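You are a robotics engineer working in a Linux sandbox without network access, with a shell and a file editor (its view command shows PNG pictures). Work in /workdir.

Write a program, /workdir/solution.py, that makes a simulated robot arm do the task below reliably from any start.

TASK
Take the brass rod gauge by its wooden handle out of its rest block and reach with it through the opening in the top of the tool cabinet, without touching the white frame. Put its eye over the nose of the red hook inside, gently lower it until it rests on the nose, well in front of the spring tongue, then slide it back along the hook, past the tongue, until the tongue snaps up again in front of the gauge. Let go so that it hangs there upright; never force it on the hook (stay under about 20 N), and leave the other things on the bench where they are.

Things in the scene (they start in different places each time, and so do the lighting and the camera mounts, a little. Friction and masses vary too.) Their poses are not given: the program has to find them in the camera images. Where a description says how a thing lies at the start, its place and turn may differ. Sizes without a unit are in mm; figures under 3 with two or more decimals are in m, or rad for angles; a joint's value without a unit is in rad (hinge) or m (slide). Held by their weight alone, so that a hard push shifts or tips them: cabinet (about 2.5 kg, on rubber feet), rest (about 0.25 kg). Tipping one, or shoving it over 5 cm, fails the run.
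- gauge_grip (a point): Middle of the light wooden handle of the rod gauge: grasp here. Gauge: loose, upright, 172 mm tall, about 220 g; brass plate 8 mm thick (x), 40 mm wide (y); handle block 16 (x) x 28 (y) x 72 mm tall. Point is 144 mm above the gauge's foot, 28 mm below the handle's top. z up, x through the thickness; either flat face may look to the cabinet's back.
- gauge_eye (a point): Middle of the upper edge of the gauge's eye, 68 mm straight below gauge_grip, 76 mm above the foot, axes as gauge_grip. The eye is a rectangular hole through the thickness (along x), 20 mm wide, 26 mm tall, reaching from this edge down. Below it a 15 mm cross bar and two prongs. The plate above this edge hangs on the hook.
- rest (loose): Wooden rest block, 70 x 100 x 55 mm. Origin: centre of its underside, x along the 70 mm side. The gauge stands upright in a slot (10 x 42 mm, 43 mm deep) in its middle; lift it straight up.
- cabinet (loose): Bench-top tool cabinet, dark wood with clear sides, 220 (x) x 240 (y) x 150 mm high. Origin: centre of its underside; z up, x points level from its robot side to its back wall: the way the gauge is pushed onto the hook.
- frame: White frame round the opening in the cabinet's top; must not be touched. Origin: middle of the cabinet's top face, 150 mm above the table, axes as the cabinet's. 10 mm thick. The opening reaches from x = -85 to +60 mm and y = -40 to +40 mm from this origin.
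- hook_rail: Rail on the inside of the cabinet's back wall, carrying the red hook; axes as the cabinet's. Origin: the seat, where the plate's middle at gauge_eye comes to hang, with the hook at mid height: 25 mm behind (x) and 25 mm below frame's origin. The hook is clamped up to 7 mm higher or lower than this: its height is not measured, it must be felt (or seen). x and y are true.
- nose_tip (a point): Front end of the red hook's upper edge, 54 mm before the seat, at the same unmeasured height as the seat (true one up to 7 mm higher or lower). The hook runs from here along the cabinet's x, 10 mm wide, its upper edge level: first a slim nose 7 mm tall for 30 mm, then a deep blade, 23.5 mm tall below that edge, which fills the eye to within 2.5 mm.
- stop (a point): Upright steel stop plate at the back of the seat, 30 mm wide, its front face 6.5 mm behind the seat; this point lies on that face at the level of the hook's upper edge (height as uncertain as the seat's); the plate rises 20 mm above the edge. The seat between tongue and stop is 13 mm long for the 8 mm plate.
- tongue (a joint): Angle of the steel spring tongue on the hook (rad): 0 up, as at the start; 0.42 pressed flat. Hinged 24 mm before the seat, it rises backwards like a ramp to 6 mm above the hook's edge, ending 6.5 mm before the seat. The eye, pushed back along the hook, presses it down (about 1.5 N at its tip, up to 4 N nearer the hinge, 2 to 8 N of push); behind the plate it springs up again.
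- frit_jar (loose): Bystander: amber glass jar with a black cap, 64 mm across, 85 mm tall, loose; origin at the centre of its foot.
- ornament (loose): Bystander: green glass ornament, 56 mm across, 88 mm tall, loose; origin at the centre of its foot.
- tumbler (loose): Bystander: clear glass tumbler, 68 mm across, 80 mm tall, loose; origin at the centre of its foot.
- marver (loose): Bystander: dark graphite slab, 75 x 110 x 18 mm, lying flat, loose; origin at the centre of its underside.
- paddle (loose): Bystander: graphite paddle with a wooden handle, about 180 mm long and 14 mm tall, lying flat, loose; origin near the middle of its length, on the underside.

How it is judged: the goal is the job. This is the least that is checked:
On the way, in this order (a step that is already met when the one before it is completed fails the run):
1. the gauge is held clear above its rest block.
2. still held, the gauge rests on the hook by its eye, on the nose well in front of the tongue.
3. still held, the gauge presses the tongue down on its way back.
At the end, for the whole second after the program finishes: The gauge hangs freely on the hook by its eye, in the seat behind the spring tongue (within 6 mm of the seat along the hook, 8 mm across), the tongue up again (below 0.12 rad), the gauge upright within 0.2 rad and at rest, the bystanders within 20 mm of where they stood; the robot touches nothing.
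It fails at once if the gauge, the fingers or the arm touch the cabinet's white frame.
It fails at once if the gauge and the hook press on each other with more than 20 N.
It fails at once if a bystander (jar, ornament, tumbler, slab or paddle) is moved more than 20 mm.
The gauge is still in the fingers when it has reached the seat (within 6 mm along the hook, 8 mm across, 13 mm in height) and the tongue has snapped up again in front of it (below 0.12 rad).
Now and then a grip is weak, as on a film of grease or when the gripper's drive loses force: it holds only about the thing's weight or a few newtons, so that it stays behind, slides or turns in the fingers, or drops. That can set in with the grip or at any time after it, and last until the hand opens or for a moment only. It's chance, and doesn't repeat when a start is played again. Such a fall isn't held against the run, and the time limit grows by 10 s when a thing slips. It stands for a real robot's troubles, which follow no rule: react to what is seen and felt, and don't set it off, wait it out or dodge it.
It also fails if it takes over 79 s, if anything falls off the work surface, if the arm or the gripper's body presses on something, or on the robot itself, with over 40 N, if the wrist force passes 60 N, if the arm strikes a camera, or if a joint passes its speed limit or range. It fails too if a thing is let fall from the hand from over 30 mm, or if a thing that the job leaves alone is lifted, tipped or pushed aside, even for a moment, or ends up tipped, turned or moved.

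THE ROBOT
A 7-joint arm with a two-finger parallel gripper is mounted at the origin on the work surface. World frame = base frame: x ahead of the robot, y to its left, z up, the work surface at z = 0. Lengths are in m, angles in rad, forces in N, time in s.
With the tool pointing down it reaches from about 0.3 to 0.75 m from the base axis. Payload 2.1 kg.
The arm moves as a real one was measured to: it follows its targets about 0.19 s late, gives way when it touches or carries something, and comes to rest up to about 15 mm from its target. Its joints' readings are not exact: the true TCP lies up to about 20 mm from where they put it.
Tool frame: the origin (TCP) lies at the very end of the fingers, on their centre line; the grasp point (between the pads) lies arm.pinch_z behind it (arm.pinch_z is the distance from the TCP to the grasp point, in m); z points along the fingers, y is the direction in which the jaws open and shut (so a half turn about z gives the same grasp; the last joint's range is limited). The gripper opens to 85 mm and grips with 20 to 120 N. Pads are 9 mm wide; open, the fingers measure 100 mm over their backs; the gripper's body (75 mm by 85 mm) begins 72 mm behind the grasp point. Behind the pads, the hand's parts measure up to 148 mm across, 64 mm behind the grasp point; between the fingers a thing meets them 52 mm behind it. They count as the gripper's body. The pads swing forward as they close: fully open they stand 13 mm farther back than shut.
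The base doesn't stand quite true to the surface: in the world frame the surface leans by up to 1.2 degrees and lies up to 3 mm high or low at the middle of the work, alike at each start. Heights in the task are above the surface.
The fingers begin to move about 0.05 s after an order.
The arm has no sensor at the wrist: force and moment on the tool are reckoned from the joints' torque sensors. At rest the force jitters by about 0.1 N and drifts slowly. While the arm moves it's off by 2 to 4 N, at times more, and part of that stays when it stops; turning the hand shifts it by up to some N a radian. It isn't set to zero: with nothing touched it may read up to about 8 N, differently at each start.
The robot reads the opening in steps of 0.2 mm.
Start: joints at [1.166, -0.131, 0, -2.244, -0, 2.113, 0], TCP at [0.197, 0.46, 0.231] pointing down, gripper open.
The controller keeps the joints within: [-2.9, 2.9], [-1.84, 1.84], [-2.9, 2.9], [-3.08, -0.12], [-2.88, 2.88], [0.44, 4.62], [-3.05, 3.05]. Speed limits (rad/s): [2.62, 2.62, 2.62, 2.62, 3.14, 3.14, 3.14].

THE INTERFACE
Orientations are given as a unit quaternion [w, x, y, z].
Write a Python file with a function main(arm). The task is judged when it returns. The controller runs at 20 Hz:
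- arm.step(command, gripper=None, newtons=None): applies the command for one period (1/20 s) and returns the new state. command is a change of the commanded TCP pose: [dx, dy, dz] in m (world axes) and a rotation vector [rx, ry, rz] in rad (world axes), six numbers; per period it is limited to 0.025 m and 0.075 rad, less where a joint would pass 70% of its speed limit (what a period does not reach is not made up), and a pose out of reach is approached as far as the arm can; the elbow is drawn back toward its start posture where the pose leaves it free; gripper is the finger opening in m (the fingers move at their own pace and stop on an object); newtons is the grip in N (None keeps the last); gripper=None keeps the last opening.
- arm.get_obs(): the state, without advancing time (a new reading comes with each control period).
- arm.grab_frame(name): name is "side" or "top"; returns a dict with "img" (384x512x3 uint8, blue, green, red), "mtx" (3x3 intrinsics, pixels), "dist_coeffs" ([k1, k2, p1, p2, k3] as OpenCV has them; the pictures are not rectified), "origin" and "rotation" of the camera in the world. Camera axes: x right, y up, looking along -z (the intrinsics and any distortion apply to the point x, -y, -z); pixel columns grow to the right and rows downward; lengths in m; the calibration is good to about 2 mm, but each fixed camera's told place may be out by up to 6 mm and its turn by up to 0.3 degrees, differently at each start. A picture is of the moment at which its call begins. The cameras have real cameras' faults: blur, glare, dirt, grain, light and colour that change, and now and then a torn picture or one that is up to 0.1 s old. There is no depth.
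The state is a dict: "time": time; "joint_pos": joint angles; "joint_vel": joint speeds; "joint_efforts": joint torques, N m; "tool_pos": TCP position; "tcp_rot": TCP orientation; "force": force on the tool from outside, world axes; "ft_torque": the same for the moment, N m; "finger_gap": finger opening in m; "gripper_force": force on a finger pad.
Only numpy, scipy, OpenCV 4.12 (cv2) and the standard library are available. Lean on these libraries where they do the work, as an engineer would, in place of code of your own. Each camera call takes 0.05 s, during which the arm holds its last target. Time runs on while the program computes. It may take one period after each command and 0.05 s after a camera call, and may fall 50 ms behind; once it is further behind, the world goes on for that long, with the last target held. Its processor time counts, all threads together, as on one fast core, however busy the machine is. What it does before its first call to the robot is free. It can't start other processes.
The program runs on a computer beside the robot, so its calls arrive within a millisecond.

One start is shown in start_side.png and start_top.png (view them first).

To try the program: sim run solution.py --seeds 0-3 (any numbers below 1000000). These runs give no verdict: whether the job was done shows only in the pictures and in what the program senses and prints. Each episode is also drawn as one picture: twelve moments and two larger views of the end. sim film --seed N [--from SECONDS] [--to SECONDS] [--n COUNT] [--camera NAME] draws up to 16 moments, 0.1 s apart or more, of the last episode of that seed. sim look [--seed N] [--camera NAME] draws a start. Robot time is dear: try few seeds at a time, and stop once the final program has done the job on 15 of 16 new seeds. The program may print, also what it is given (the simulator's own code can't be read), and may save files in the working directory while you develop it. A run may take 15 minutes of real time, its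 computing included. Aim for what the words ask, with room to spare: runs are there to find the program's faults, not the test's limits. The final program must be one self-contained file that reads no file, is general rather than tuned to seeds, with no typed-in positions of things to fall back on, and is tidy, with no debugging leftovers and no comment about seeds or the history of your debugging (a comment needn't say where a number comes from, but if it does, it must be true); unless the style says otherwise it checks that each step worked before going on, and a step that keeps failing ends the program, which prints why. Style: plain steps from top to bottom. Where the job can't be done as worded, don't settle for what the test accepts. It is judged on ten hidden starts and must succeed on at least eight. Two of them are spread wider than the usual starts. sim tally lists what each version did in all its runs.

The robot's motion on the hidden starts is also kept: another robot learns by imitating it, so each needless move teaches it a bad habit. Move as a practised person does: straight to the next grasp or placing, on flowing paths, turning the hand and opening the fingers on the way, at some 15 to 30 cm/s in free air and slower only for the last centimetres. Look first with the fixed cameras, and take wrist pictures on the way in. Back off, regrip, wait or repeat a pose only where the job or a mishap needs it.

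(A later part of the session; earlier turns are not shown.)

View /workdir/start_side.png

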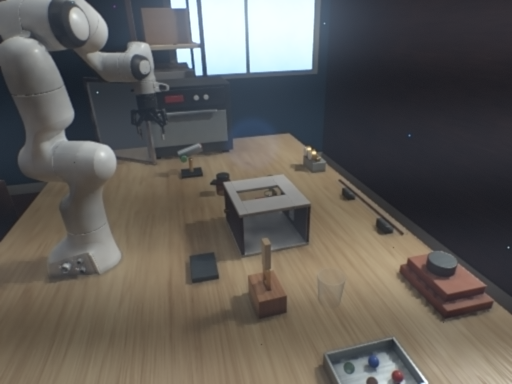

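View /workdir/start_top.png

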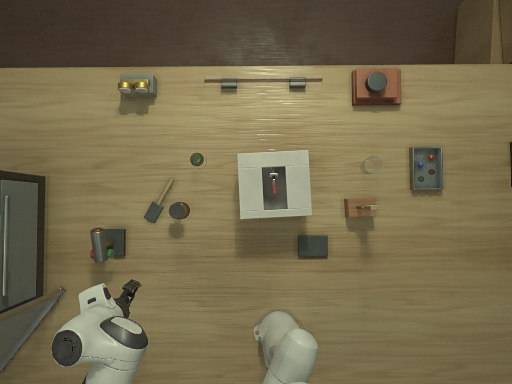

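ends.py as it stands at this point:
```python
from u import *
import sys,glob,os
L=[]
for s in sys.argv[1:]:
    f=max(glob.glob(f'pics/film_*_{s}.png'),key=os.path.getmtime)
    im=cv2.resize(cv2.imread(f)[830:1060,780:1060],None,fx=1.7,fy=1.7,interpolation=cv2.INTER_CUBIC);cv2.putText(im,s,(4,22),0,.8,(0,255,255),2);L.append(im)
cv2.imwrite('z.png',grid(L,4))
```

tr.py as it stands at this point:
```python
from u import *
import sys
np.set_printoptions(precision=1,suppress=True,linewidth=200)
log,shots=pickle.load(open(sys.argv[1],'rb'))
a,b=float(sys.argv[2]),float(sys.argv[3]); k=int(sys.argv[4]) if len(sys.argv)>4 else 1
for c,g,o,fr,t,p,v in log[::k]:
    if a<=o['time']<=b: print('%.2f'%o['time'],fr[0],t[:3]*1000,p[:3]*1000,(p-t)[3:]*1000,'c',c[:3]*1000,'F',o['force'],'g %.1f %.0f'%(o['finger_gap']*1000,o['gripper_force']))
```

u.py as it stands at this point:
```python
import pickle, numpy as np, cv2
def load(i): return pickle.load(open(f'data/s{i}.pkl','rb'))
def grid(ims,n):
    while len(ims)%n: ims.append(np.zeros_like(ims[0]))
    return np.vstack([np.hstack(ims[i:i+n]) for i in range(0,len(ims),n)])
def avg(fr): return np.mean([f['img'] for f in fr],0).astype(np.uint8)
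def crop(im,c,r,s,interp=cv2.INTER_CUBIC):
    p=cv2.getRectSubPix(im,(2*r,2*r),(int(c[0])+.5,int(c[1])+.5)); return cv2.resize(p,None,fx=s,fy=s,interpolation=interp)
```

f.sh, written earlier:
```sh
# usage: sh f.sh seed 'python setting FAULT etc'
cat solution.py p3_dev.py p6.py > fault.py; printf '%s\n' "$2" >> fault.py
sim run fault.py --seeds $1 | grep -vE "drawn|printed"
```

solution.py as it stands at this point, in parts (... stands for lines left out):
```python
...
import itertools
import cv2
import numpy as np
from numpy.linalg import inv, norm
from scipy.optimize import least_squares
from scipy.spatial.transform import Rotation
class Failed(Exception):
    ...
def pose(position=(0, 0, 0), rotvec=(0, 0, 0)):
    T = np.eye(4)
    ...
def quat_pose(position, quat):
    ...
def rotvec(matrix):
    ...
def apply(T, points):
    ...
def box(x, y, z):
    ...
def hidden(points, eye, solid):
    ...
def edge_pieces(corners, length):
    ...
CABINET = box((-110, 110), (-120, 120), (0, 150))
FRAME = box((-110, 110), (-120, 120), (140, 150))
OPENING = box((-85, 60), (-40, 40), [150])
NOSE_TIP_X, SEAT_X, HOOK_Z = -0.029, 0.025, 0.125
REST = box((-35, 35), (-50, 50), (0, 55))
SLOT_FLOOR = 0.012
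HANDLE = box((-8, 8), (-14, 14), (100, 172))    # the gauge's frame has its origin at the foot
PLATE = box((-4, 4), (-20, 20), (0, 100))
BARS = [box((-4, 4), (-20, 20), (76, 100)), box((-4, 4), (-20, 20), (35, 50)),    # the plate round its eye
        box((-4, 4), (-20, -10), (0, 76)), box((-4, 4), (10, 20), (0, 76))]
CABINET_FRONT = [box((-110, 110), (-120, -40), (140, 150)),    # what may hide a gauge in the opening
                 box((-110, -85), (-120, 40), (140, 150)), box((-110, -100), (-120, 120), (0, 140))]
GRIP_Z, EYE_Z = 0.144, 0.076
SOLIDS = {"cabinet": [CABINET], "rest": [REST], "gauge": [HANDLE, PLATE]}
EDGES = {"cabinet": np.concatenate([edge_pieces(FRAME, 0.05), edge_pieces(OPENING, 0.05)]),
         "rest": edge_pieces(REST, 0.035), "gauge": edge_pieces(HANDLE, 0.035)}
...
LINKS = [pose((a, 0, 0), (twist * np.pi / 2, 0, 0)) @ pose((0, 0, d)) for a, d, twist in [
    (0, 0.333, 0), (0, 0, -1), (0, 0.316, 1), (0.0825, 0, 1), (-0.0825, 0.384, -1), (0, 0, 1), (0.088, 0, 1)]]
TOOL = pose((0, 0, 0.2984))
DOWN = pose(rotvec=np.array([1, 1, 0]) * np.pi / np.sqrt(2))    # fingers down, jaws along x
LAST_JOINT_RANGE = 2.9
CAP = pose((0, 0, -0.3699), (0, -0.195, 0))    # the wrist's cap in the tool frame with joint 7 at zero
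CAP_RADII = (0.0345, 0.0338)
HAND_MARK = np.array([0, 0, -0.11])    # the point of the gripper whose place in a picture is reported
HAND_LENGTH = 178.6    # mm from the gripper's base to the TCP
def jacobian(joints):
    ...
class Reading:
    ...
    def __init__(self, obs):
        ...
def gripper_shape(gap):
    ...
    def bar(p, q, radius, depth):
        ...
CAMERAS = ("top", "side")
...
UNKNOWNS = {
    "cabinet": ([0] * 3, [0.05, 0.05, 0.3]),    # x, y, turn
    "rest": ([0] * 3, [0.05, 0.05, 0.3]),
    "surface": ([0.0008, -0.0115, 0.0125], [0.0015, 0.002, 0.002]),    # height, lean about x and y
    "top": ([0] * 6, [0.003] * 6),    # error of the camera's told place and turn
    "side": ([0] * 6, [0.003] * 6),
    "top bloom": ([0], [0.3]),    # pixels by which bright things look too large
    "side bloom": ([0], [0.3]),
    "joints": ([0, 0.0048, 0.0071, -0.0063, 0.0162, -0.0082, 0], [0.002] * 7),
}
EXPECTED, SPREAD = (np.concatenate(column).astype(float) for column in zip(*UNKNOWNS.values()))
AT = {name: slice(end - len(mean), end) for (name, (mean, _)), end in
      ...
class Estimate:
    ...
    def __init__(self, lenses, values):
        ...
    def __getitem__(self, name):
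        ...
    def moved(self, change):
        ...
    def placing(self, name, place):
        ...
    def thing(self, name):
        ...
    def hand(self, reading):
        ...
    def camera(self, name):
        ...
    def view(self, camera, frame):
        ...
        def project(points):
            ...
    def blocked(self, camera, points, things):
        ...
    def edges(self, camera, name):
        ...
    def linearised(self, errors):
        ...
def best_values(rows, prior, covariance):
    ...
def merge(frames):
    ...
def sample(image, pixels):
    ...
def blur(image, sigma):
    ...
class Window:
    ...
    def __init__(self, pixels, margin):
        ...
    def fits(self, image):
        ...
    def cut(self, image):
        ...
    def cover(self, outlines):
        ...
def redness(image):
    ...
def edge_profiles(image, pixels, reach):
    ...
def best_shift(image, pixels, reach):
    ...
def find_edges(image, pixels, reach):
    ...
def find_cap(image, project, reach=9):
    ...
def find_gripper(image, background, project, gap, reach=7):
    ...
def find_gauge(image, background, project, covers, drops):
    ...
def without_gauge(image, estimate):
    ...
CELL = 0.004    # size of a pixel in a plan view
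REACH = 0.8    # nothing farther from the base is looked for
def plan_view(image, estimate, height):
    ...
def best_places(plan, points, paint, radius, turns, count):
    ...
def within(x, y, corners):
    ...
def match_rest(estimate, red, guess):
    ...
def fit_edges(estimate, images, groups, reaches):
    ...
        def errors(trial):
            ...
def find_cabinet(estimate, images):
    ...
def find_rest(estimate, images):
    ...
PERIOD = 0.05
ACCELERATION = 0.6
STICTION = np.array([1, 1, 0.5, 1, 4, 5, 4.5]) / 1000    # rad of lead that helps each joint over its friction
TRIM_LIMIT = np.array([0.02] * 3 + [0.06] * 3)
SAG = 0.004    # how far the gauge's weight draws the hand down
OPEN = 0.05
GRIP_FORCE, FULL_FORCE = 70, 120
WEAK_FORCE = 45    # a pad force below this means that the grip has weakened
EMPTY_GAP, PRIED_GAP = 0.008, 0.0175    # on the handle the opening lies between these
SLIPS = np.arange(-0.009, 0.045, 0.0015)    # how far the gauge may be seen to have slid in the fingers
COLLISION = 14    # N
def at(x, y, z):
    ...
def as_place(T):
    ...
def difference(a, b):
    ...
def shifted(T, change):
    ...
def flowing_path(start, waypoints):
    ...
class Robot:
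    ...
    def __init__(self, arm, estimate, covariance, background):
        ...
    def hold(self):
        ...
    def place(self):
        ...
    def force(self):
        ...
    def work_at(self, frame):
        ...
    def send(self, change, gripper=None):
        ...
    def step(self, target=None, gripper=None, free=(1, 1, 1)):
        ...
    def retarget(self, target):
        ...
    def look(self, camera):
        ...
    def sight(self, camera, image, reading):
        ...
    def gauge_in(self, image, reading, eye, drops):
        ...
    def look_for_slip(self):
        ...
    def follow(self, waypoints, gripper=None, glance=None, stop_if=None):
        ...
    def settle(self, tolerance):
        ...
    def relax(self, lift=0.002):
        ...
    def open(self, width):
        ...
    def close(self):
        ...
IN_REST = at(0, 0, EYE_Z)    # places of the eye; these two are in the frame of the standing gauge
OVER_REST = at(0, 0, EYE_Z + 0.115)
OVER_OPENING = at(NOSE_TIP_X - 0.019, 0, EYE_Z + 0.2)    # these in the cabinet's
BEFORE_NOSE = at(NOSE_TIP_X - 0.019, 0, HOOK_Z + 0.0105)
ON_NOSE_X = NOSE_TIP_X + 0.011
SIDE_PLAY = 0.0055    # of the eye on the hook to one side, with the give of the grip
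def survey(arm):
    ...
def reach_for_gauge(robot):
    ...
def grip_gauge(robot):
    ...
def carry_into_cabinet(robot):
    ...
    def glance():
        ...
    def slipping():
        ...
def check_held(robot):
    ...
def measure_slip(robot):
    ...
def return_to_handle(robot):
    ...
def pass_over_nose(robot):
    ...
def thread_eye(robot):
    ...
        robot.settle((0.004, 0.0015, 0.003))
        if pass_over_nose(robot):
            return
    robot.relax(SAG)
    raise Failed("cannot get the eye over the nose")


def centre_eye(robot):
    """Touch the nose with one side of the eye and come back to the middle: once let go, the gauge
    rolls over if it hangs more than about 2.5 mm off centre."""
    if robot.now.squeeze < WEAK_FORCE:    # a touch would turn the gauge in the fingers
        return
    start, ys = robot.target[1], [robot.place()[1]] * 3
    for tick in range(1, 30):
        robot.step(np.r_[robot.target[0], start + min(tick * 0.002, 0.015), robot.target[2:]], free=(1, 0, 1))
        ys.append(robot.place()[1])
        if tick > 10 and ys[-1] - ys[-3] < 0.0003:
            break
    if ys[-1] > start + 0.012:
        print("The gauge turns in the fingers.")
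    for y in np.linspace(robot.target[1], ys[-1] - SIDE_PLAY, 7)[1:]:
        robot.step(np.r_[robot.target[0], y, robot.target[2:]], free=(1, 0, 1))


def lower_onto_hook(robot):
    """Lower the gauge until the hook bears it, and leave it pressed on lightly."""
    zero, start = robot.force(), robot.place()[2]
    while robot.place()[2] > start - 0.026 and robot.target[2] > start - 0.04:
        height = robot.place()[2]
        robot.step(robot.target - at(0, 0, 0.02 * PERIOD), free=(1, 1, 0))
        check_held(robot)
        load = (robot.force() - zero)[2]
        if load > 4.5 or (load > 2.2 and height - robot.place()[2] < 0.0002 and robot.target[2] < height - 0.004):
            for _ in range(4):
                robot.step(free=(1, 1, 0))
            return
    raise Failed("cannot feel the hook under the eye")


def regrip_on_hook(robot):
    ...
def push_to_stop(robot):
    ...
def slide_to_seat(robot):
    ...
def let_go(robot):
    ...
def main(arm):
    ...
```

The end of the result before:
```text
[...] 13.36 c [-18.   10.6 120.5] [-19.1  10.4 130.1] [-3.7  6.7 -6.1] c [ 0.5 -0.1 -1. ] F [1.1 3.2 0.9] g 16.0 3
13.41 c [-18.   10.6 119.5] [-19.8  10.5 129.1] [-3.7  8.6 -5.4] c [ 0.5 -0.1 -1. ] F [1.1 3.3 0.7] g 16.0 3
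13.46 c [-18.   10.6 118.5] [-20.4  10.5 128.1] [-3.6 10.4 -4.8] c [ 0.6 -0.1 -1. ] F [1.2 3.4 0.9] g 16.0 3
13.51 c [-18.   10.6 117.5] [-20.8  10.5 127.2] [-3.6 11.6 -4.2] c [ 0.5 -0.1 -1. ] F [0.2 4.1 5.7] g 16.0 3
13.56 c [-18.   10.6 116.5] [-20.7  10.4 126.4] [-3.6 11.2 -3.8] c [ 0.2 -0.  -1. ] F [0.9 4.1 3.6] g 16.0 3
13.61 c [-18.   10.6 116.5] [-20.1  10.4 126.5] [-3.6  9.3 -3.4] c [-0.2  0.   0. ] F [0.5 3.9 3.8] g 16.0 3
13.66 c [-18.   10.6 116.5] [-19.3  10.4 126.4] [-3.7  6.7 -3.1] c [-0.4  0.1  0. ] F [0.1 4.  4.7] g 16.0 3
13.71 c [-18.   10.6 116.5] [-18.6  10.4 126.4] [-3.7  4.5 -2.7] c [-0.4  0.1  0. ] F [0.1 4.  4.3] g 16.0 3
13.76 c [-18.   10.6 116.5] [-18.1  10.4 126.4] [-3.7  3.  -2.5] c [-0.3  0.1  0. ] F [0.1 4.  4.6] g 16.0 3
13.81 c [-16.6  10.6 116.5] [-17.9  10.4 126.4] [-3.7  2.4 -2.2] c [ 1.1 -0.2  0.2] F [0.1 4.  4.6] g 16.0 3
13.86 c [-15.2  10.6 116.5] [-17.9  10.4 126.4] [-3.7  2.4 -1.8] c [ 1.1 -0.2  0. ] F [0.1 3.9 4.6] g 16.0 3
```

```bash
cd /workdir && python3 - <<'EOF'
s=open('solution.py').read()
a=s.index('def centre_eye'); b=s.index('def lower_onto_hook')
s=s[:a]+'''def across(robot, y):
    """The present target, moved across the hook to y."""
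    return np.r_[robot.target[0], y, robot.target[2:]]


def centre_eye(robot):
    """Touch the nose with one side of the eye and come back to the middle: once let go, the gauge
    rolls over if it hangs more than about 2.5 mm off centre."""
    if robot.now.squeeze < WEAK_FORCE:    # a touch would turn the gauge in the fingers
        return
    start, ys = robot.target[1], [robot.place()[1]] * 3
    for tick in range(1, 30):
        robot.step(across(robot, start + min(tick * 0.002, 0.015)), free=(1, 0, 1))
        ys.append(robot.place()[1])
        if tick > 10 and ys[-1] - ys[-3] < 0.0003:
            break
    middle = ys[-1] - SIDE_PLAY
    if middle > start + 0.004:
        print("The gauge turned in the fingers; straightening it on the nose's other side.")
        robot.follow([(across(robot, start - SIDE_PLAY), 0, 0.03)])
        for _ in range(8):
            robot.step()
        middle = robot.place()[1] + SIDE_PLAY
    for y in np.linspace(robot.target[1], middle, 7)[1:]:
        robot.step(across(robot, y), free=(1, 0, 1))


'''+s[b:]
open('solution.py','w').write(s)
EOF
sh f.sh 10 'FAULT=(lambda r:r.frame=="cabinet" and r.place()[0]>-0.06 and r.place()[2]<0.14 and abs(r.place()[1])<0.01,0.01592,None,True)'
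sh f.sh 13 'FAULT=(lambda r:r.frame=="cabinet" and r.place()[2]>0.22,0.0166,2,False)'
sh f.sh 2 'FAULT=None
LAST_JOINT_RANGE=0
_te=thread_eye
def thread_eye(r):
    r.slip=-0.016; r.work_at("cabinet"); r.follow([(BEFORE_NOSE,0,0.05)]); _te(r)'
python3 ends.py 2 13 10
```

```text
seed 10: ran (20.27 s, 0.28 s of it while the program computed)
  peaks (forces smoothed over 0.04 s; joint_speed as a share of its limit): {'wrist_N': 7.62, 'joint_speed': 0.28}
      grip_gauge          6.47 [ 1.8  0.2 76.7] [-1.3  0.2  0.1] g14.4/68  
      carry_into_cabinet 10.38 [-50.1  -1.  141.9] [-1.2 -0.1 -1.5] g14.4/68 True -0.0015000000000000013
       >> fault on 10.475
      pass_over_nose     11.57 [-22.9   0.5 134.4] [-1.3 -0.9 -1.9] g14.2/68 True 
    The gauge turned in the fingers; straightening it on the nose's other side.
      centre_eye         13.88 [-17.3  -7.2 134.7] [-0.6 -0.1 -1.2] g14.2/68  
      lower_onto_hook    15.28 [-19.   -3.1 128. ] [-2.3  0.1  2.2] g14.2/68  
      push_to_stop       17.48 [ 29.8  -1.7 128.1] [-6.  -1.5  5.3] g14.2/68 seated 
       >> fault off 17.775
    The gauge hangs in the seat.
    saved data/q_23787532648.pkl
1 run
seed 13: ran (18.74 s, 0.24 s of it while the program computed)
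  peaks (forces smoothed over 0.04 s; joint_speed as a share of its limit): {'wrist_N': 5.26, 'joint_speed': 0.31}
      grip_gauge          5.84 [ 1.8 -1.1 76.2] [ 0.1 -0.2  5.9] g14.4/69  
       >> fault on 7.0917
       >> fault off 7.1917
    The grip weakened on the way; the gauge has slid down 42 mm.
      carry_into_cabinet 10.49 [-49.1   0.2 143.2] [ 1.   0.5 -1.3] g8.2/121 True 0.04049999999999999
      pass_over_nose     11.69 [-21.    0.3 133.9] [ 0.  -0.2 -2.6] g8.2/121 True 
    The gauge turned in the fingers; straightening it on the nose's other side.
      centre_eye         13.99 [-16.2  -5.1 134.6] [ 1.5  0.5 -1.1] g8.2/121  
      lower_onto_hook    15.74 [-18.9  -0.7 120.4] [0.7 0.1 2.2] g8.2/121  
    Taking a fresh grip on the hook.
    Stopped: lost the gauge on the hook.
    saved data/q_23818668240.pkl
1 run
seed 2: ran (24.42 s, 0.28 s of it while the program computed)
  peaks (forces smoothed over 0.04 s; joint_speed as a share of its limit): {'wrist_N': 7.51, 'joint_speed': 0.37}
      grip_gauge          4.97 [ 0.3  0.5 76.2] [-1.   0.6  4.6] g14.4/68  
      carry_into_cabinet  9.38 [-49.7  -0.6 141.9] [-3.2 -0.7 -2.4] g14.4/68 True -0.003000000000000001
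      pass_over_nose     11.22 [-32.5   0.7 130.9] [-8.3 -1.3 -3. ] g14.4/68 False 
    The plate met the nose's tip; trying beside that place.
      pass_over_nose     13.22 [-32.8   0.  142.4] [-6.7 -0.9 -1.7] g14.4/68 False 
    The plate met the nose's tip; trying beside that place.
      pass_over_nose     15.07 [-33.    0.3 129.6] [-7.4  0.6 -1.8] g14.4/69 False 
    The plate met the nose's tip; trying beside that place.
      pass_over_nose     17.57 [-21.2  -0.  152. ] [-3.5 -0.1 -4.2] g14.4/68 True 
      centre_eye         18.43 [-16.1   2.5 153.7] [-3.5 -0.  -2.5] g14.4/68  
      lower_onto_hook    19.57 [-17.6  -2.3 143.9] [-4.3  0.9  1.1] g14.4/69  
      push_to_stop       21.62 [ 27.9  -1.2 144. ] [-7.6  0.6  2.7] g14.4/69 seated 
    The gauge hangs in the seat.
    saved data/q_23853486501.pkl
1 run
```

```bash
cd /workdir && python3 tr.py data/q_23818668240.pkl 11.6 19 2; python3 - <<'EOF'
from u import *
log,shots=pickle.load(open('data/q_23818668240.pkl','rb'))
L=[cv2.resize(f['img'][60:260,220:380],None,fx=2.5,fy=2.5,interpolation=cv2.INTER_CUBIC) for n,o,f,_ in shots if n=='side' and o['time']>8]
cv2.imwrite('y.png',grid(L[-4:],4))
EOF
```

View /workdir/z.png

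View /workdir/y.png

```text
11.69 c [-12.1   0.  135.5] [-23.1   0.3 133.8] [ -0.9 -12.4  -2.8] c [ 1.9 -0.3  0.2] F [-2.2  3.4 -1.4] g 8.2 121
11.79 c [-18.    4.  135.5] [-19.2   0.3 134.1] [ -1.  -10.3  -3.1] c [-0.3  2.   0. ] F [-1.7  3.  -1.2] g 8.2 121
11.89 c [-18.    8.  135.5] [-16.    0.4 134.6] [-1.1 -7.5 -3.3] c [-0.3  2.  -0. ] F [-1.   2.7 -1.3] g 8.2 121
11.99 c [-18.   12.  135.5] [-14.9   0.5 134.5] [-1.2 -5.3 -3.2] c [0.1 2.  0.2] F [-0.9  2.6 -1.4] g 8.2 121
12.09 c [-18.   15.  135.5] [-15.3   1.7 134.3] [-1.2 -3.7 -1.3] c [-0.   1.   0.2] F [-0.9  2.1 -1.9] g 8.2 121
12.19 c [-18.   15.  135.5] [-15.7   4.5 134.4] [-1.3 -2.9  3. ] c [-0.1  0.   0.1] F [-0.9  2.8 -1.2] g 8.2 121
12.29 c [-18.   15.  135.5] [-16.    8.  134.6] [-1.2 -2.6  5.4] c [-0.2  0.   0. ] F [-0.9  2.8 -1.3] g 8.2 121
12.39 c [-18.   15.  135.5] [-16.2   9.7 134.7] [-1.2 -2.3  4.5] c [-0.1  0.   0.1] F [-1.1  2.7 -1.2] g 8.2 121
12.49 c [-18.   14.7 135.5] [-16.2   9.8 134.7] [-1.2 -2.1  2.6] c [0.3 4.  0. ] F [-1.1  2.7 -1.2] g 8.2 121
12.59 c [-18.   12.8 135.5] [-16.3   9.8 134.8] [-1.3 -1.9  1.7] c [-0.2 -0.8  0.1] F [-1.   2.6 -1.3] g 8.2 121
12.69 c [-18.    9.8 135.5] [-16.5  10.2 134.8] [-1.3 -1.4  1.1] c [-0.3 -1.4  0.1] F [-0.8  2.5 -1.3] g 8.2 121
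12.79 c [-18.    6.8 135.5] [-16.6  10.4 134.8] [-1.3 -1.2  1.5] c [-0.3 -1.7  0.1] F [-1.   2.5 -1.4] g 8.2 121
12.89 c [-18.    3.8 135.5] [-16.6  10.3 134.8] [-1.4 -1.2  1.4] c [-0.4 -2.3  0.1] F [-0.9  2.8 -0.8] g 8.2 121
12.99 c [-18.    0.8 135.5] [-16.6   9.7 134.8] [-1.6 -1.1  0.4] c [-0.4 -2.4  0.1] F [-1.1  3.9 -0.5] g 8.2 121
13.09 c [-18.   -2.2 135.5] [-16.6   7.5 134.8] [-2.1 -0.8 -2.8] c [-0.4 -1.9  0.2] F [-1.   4.4 -0. ] g 8.2 121
13.19 c [-18.   -4.8 135.5] [-16.5   4.1 134.7] [-2.6 -0.5 -7.5] c [-0.3 -1.1  0.1] F [-1.5  3.9 -0.3] g 8.2 121
13.29 c [-18.   -5.5 135.5] [-16.3  -0.2 134.7] [-3.1 -0.5 -8.6] c [-0.2  0.3  0.1] F [-0.9  3.5  0.4] g 8.2 121
13.39 c [-18.   -5.5 135.5] [-16.2  -4.2 134.6] [-3.3 -0.4 -6.8] c [-0.2  0.5  0.1] F [-0.3  4.1 -0.4] g 8.2 121
13.49 c [-18.   -5.5 135.5] [-16.2  -5.6 134.6] [-3.3 -0.4 -4.5] c [-0.3 -0.2  0.1] F [-0.2  5.  -0.3] g 8.2 121
13.59 c [-18.   -5.5 135.5] [-16.2  -5.6 134.6] [-3.3 -0.4 -3.4] c [-0.2 -0.1  0.1] F [-0.4  4.8 -0.3] g 8.2 121
13.69 c [-18.   -5.5 135.5] [-16.1  -5.6 134.6] [-3.3 -0.4 -2.8] c [-0.2 -0.   0.1] F [-0.3  4.7 -0.1] g 8.2 121
13.79 c [-18.   -3.7 135.5] [-16.2  -5.6 134.6] [-3.2 -0.4 -2.3] c [-0.1  1.   0.1] F [-0.3  4.6 -0.2] g 8.2 121
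13.89 c [-18.   -1.9 135.5] [-16.2  -5.4 134.6] [-2.7 -0.3 -2.2] c [-0.1  1.   0.1] F [-0.4  4.5 -0.1] g 8.2 121
13.99 c [-18.   -0.1 135.5] [-16.2  -5.2 134.6] [-2.1 -0.3 -2.5] c [-0.1  1.   0.1] F [-0.5  4.4 -0.2] g 8.2 121
14.09 c [-18.   -0.1 133.5] [-16.3  -4.9 134.6] [-1.7  0.  -2.3] c [ 0.3  0.7 -1. ] F [-0.7  3.9 -0. ] g 8.2 121
14.19 c [-18.   -0.1 131.5] [-16.4  -4.  134.7] [-1.4  0.2 -1. ] c [ 0.1  0.5 -1. ] F [-0.4  3.4 -0.1] g 8.2 121
14.29 c [-18.   -0.1 129.5] [-16.5  -2.9 134.7] [-1.1  0.2  0.7] c [-0.   0.2 -1. ] F [-0.3  2.5 -0.3] g 8.2 121
14.39 c [-18.   -0.1 127.5] [-16.6  -2.2 134.6] [-1.   0.4  1.8] c [-0.  0. -1.] F [-0.1  3.  -0.5] g 8.2 121
14.49 c [-18.   -0.1 125.5] [-17.5  -1.8 133.7] [-1.1  2.2  2.5] c [ 0.2  0.  -1. ] F [ 0.2  3.4 -1. ] g 8.2 121
14.59 c [-18.   -0.1 123.5] [-19.1  -1.7 132.1] [-1.3  5.5  2.8] c [ 0.6  0.1 -1. ] F [ 0.8  3.4 -2.2] g 8.2 121
14.69 c [-18.   -0.1 121.5] [-20.9  -1.8 130.4] [-1.4  9.2  2.7] c [ 0.8  0.1 -1. ] F [ 1.2  3.2 -2.4] g 8.2 121
14.79 c [-18.   -0.1 119.5] [-22.4  -1.8 128.9] [-1.5 12.3  2.9] c [ 0.8  0.  -1. ] F [ 0.8  2.5 -1.5] g 8.2 121
14.89 c [-18.   -0.1 117.5] [-22.4  -1.7 127.4] [-1.5 11.4  2.9] c [ 0.3  0.1 -1. ] F [ 0.   3.1 -1.4] g 8.2 121
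14.99 c [-18.   -0.1 115.5] [-21.3  -1.5 126. ] [-1.3  7.4  3.1] c [ 0.1  0.1 -1. ] F [-0.5  3.  -1.4] g 8.2 121
15.09 c [-18.   -0.1 113.5] [-20.7  -1.3 124.4] [-1.2  4.7  3.5] c [ 0.2 -0.  -1. ] F [-0.5  3.4 -1. ] g 8.2 121
15.19 c [-18.   -0.1 111.5] [-21.   -1.1 122.8] [-1.2  4.2  3.7] c [ 0.4 -0.  -1. ] F [-0.6  4.  -1.2] g 8.2 121
15.29 c [-18.   -0.1 109.5] [-21.1  -1.1 121.3] [-1.2  4.   3.7] c [ 0.4  0.1 -1. ] F [-0.8  4.7  4. ] g 8.2 122
15.39 c [-18.   -0.1 107.5] [-20.4  -1.  120.6] [-1.   2.1  3.8] c [-0.1  0.1 -1. ] F [-0.5  4.2  1. ] g 8.2 121
15.49 c [-18.   -0.1 105.5] [-19.5  -1.  120.5] [-0.9  0.   3.8] c [-0.   0.1 -1. ] F [-0.8  4.4  2.2] g 8.2 121
15.59 c [-18.   -0.1 104.5] [-19.1  -0.9 120.4] [-0.8 -1.   3.7] c [0.1 0.1 0. ] F [-1.1  4.2  3. ] g 8.2 121
15.69 c [-18.   -0.1 104.5] [-18.9  -0.8 120.4] [-0.6 -1.4  3.7] c [ 0.1  0.1 -0. ] F [-1.2  4.2  3.2] g 8.2 121
15.79 c [-18.   -0.1 104.5] [-18.9  -0.7 120.4] [-0.5 -1.5  3.2] c [-1.3 -0.9  1.4] F [-1.1  4.2  3.2] g 8.2 121
15.89 c [-18.   -0.1 104.5] [-18.9  -0.7 120.4] [-0.5 -1.4  2.8] c [-2.  -1.4  2.1] F [-1.   4.1  3.2] g 8.2 121
15.99 c [-18.   -0.1 104.5] [-18.9  -0.7 120.4] [-0.5 -1.4  2.7] c [-0. -0.  0.] F [-1.1  4.2  3.2] g 8.2 121
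16.09 c [-18.9  -0.7 120.4] [-18.9  -0.7 120.4] [0. 0. 0.] c [0. 0. 0.] F [-1.1  4.1  3.2] g 8.2 121
16.19 c [-18.9  -0.7 120.4] [-19.   -0.7 120.2] [-0.   0.4  0.1] c [0. 0. 0.] F [-0.1  4.1  0.7] g 21.6 0
16.29 c [-19.2  -1.  161.4] [-19.2  -1.  161.7] [-0. -0.  0.] c [ 0.   0.  -0.5] F [-0.4  4.1  0.7] g 30.0 0
16.39 c [-19.2  -1.  158.4] [-19.2  -1.1 161.7] [-0.1  0.   0.2] c [ 0.3 -0.  -1.9] F [-0.4  4.   0.9] g 30.0 0
16.49 c [-19.2  -0.8 152.7] [-19.2  -1.1 161.7] [-0.1  0.   0.5] c [ 0.1  0.  -3.3] F [-0.1  4.2  1.2] g 30.0 0
16.59 c [-19.2  -0.7 146.7] [-19.6  -1.1 161.1] [-0.2  1.1  1. ] c [ 0.1  0.  -3.8] F [0.4 3.9 1.7] g 30.0 0
16.69 c [-19.2  -0.6 140.7] [-21.4  -1.1 158.1] [-0.6  6.6  1.4] c [ 0.8  0.  -3.6] F [1.3 4.2 2.2] g 30.0 0
16.79 c [-19.2  -0.4 134.7] [-22.6  -1.1 152.4] [-0.8 10.4  2. ] c [ 0.4  0.  -3.1] F [0.7 4.8 1.9] g 30.0 0
16.89 c [-19.2  -0.3 128.7] [-21.9  -0.9 144.8] [-0.8  9.1  2.4] c [-0.1  0.1 -2.5] F [0.3 4.5 1.9] g 30.0 0
16.99 c [-19.2  -0.2 123.2] [-21.1  -0.8 136.7] [-0.7  7.4  2.8] c [-0.1  0.1 -1.8] F [0.8 3.6 2.1] g 30.0 0
17.09 c [-19.2  -0.1 120.6] [-20.8  -0.6 129.6] [-0.7  7.1  3.1] c [ 0.1  0.  -0.3] F [1.1 3.9 0.6] g 30.0 0
17.19 c [-19.2  -0.1 120.4] [-20.6  -0.5 124.5] [-0.6  6.7  3.2] c [0.1 0.  0. ] F [0.5 4.5 1.4] g 30.0 0
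17.29 c [-19.2  -0.1 120.4] [-20.5  -0.5 121.9] [-0.5  5.7  3.1] c [ 0.1  0.  -0.4] F [0.1 4.8 1.3] g 24.0 0
17.39 c [-19.2  -0.1 120.4] [-20.1  -0.5 121.4] [-0.5  4.1  3.1] c [-0.   0.1 -0.4] F [-0.   4.9  1.8] g 9.2 0
```

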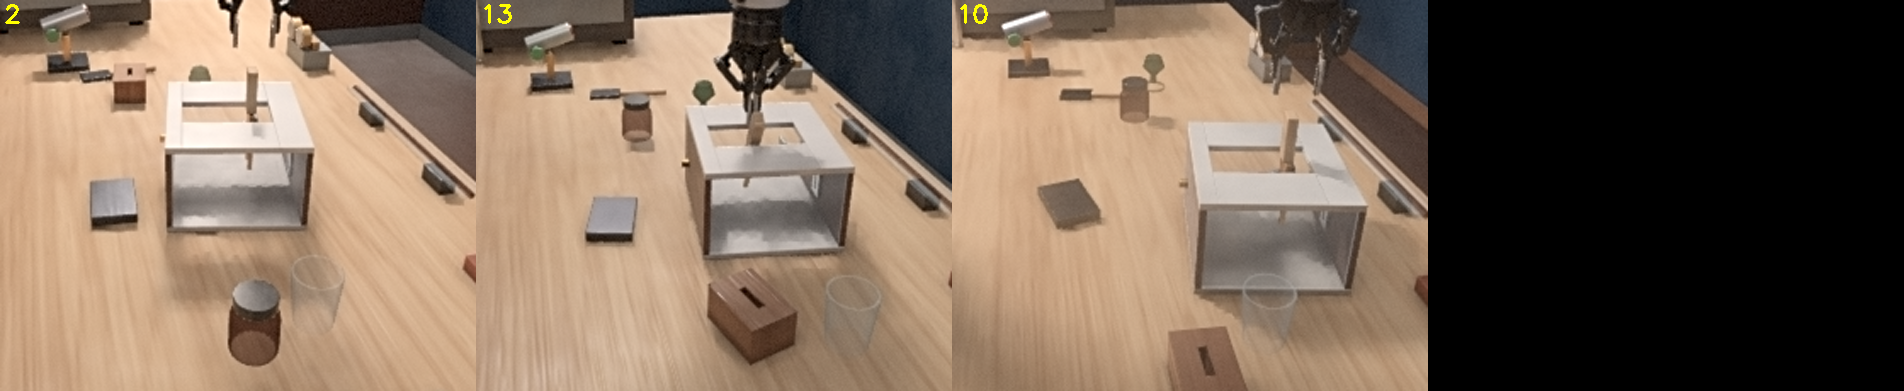

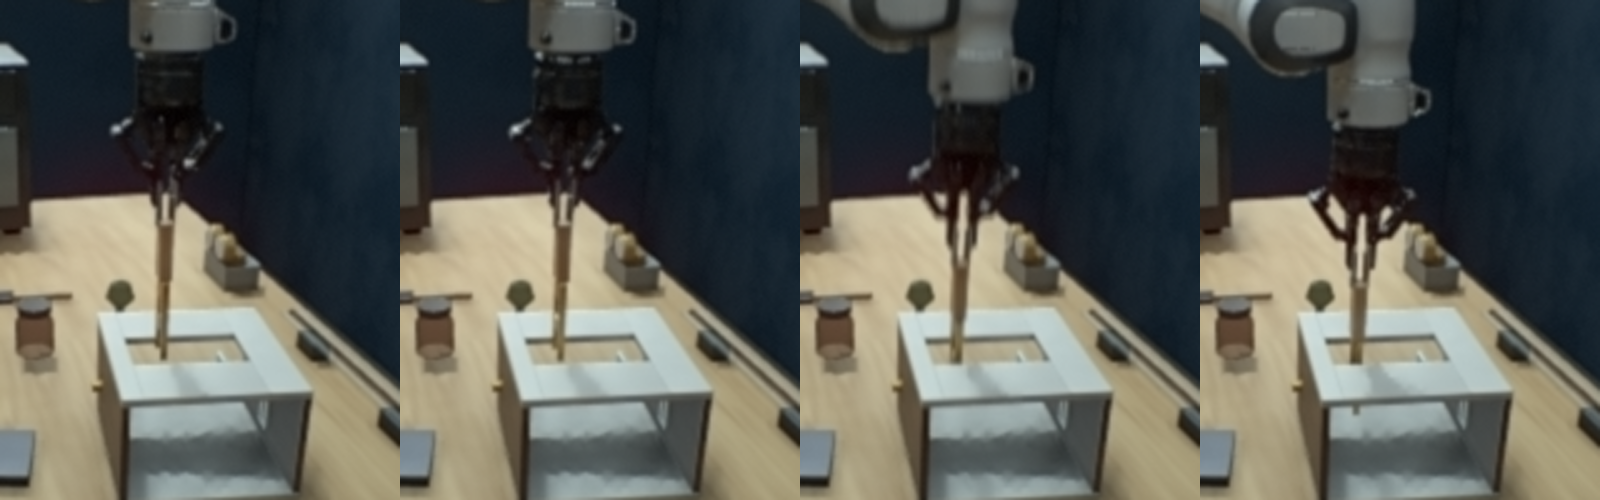

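```bash
cd /workdir && sed -i 's/min(tick \* 0.002, 0.015)/min(tick * 0.002, 0.017)/; s/if tick > 10 and ys/if tick > 11 and ys/' solution.py
sh f.sh 13 'FAULT=(lambda r:r.grasp is not None,0.0168,11,True)'
sh f.sh 10 'FAULT=(lambda r:r.grasp is not None,0.0168,20,True)'
sh f.sh 2 'FAULT=(lambda r:r.frame=="cabinet" and r.place()[0]>0.0 and r.place()[2]<0.14 and abs(r.place()[1])<0.01,0.01592,None,False)'
python3 ends.py 2 13 10
```

View /workdir/z.png

```text
seed 13: ran (20.69 s, 0.29 s of it while the program computed)
  peaks (forces smoothed over 0.04 s; joint_speed as a share of its limit): {'wrist_N': 5.88, 'joint_speed': 0.31}
      grip_gauge          5.89 [ 1.7 -1.1 76.2] [-0.  -0.1  5.4] g14.4/69  
       >> fault on 5.8917
       >> fault off 6.4417
    The grip weakened on the way; the gauge has slid down 25 mm.
      carry_into_cabinet 10.64 [-49.8   0.4 144.1] [ 1.3 -0.2 -1.1] g10.9/119 True 0.023999999999999987
      pass_over_nose     11.79 [-22.9   0.4 133.5] [ 0.1 -0.6 -2.3] g10.9/119 True 
      centre_eye         12.69 [-16.4   3.1 134.9] [ 1.7 -1.2 -2.3] g10.9/119  
      lower_onto_hook    13.99 [-17.9  -1.5 122.2] [ 0.3 -0.4  2.7] g10.9/119  
    Taking a fresh grip on the hook.
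      regrip_on_hook     15.64 [-18.1  -1.1 120.1] [0.5 1.1 1.2] g14.4/68  
      push_to_stop       17.79 [ 28.9   0.9 120.2] [-2.5  0.6  4.2] g14.4/69 seated 
    Stopped: let go of the gauge in the seat, but cannot see it hanging upright.
    saved data/q_23921462846.pkl
1 run
seed 10: ran (22.72 s, 0.28 s of it while the program computed)
  peaks (forces smoothed over 0.04 s; joint_speed as a share of its limit): {'wrist_N': 5.86, 'joint_speed': 0.28}
      grip_gauge          6.47 [ 1.8  0.2 76.7] [-1.3  0.2  0.1] g14.4/68  
       >> fault on 6.475
       >> fault off 7.575
      carry_into_cabinet  7.72 [-108.2 -288.6  233.9] [-1.  -1.8 -0.5] g3.3/0 False None
    The grip did not hold; gripping again.
      return_to_handle   10.12 [-0.3  1.3 83.2] [-2.2 -0.3  0.8] g49.9/0  
      grip_gauge         10.62 [ 0.4  0.1 76.2] [-1.4 -0.1  2.2] g14.4/68  
      carry_into_cabinet 14.53 [-50.2  -0.9 141.8] [-1.7 -0.1 -2.2] g14.4/68 True -0.0015000000000000013
      pass_over_nose     15.72 [-23.   -1.3 134.3] [-1.6 -0.6 -3.2] g14.4/68 True 
      centre_eye         16.62 [-16.5   5.5 134.3] [-0.9 -1.1 -3. ] g14.4/68  
      lower_onto_hook    17.77 [-17.4   1.1 126.2] [-2.1 -1.3  1.4] g14.4/68  
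      push_to_stop       19.93 [ 29.3   1.6 126.3] [-6.  -1.5  3.2] g14.4/69 seated 
    The gauge hangs in the seat.
    saved data/q_23952664170.pkl
1 run
seed 2: ran (17.84 s, 0.29 s of it while the program computed)
  peaks (forces smoothed over 0.04 s; joint_speed as a share of its limit): {'wrist_N': 7.18, 'joint_speed': 0.2}
      grip_gauge          3.94 [ 0.5  0.4 76.2] [ 1.4 -1.2  4.5] g14.4/68  
      carry_into_cabinet  8.34 [-49.7  -0.7 141.8] [-0.2 -0.3 -2. ] g14.4/68 True -1.734723475976807e-18
      pass_over_nose      9.49 [-21.9   0.4 134.2] [-0.4 -1.3 -2.5] g14.4/68 True 
      centre_eye         10.39 [-15.5   3.5 134. ] [-0.3 -3.8 -2.2] g14.4/68  
      lower_onto_hook    11.44 [-18.4   1.4 127.9] [-0.2 -1.8  1.9] g14.4/69  
       >> fault on 12.5417
      push_to_stop       12.64 [  3.8   0.2 127.8] [-1.6 -1.4  1.7] g16.0/9 weak 
    Taking a fresh grip on the hook.
       >> fault off 12.9417
      regrip_on_hook     13.84 [  7.4   0.1 126.9] [ 0.4 -1.7  0.1] g14.7/66  
      push_to_stop       14.94 [ 25.8   0.2 126.8] [-3.   0.3  2.4] g14.7/66 seated 
    Stopped: let go of the gauge in the seat, but cannot see it hanging upright.
    saved data/q_23981425862.pkl
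1 run
```

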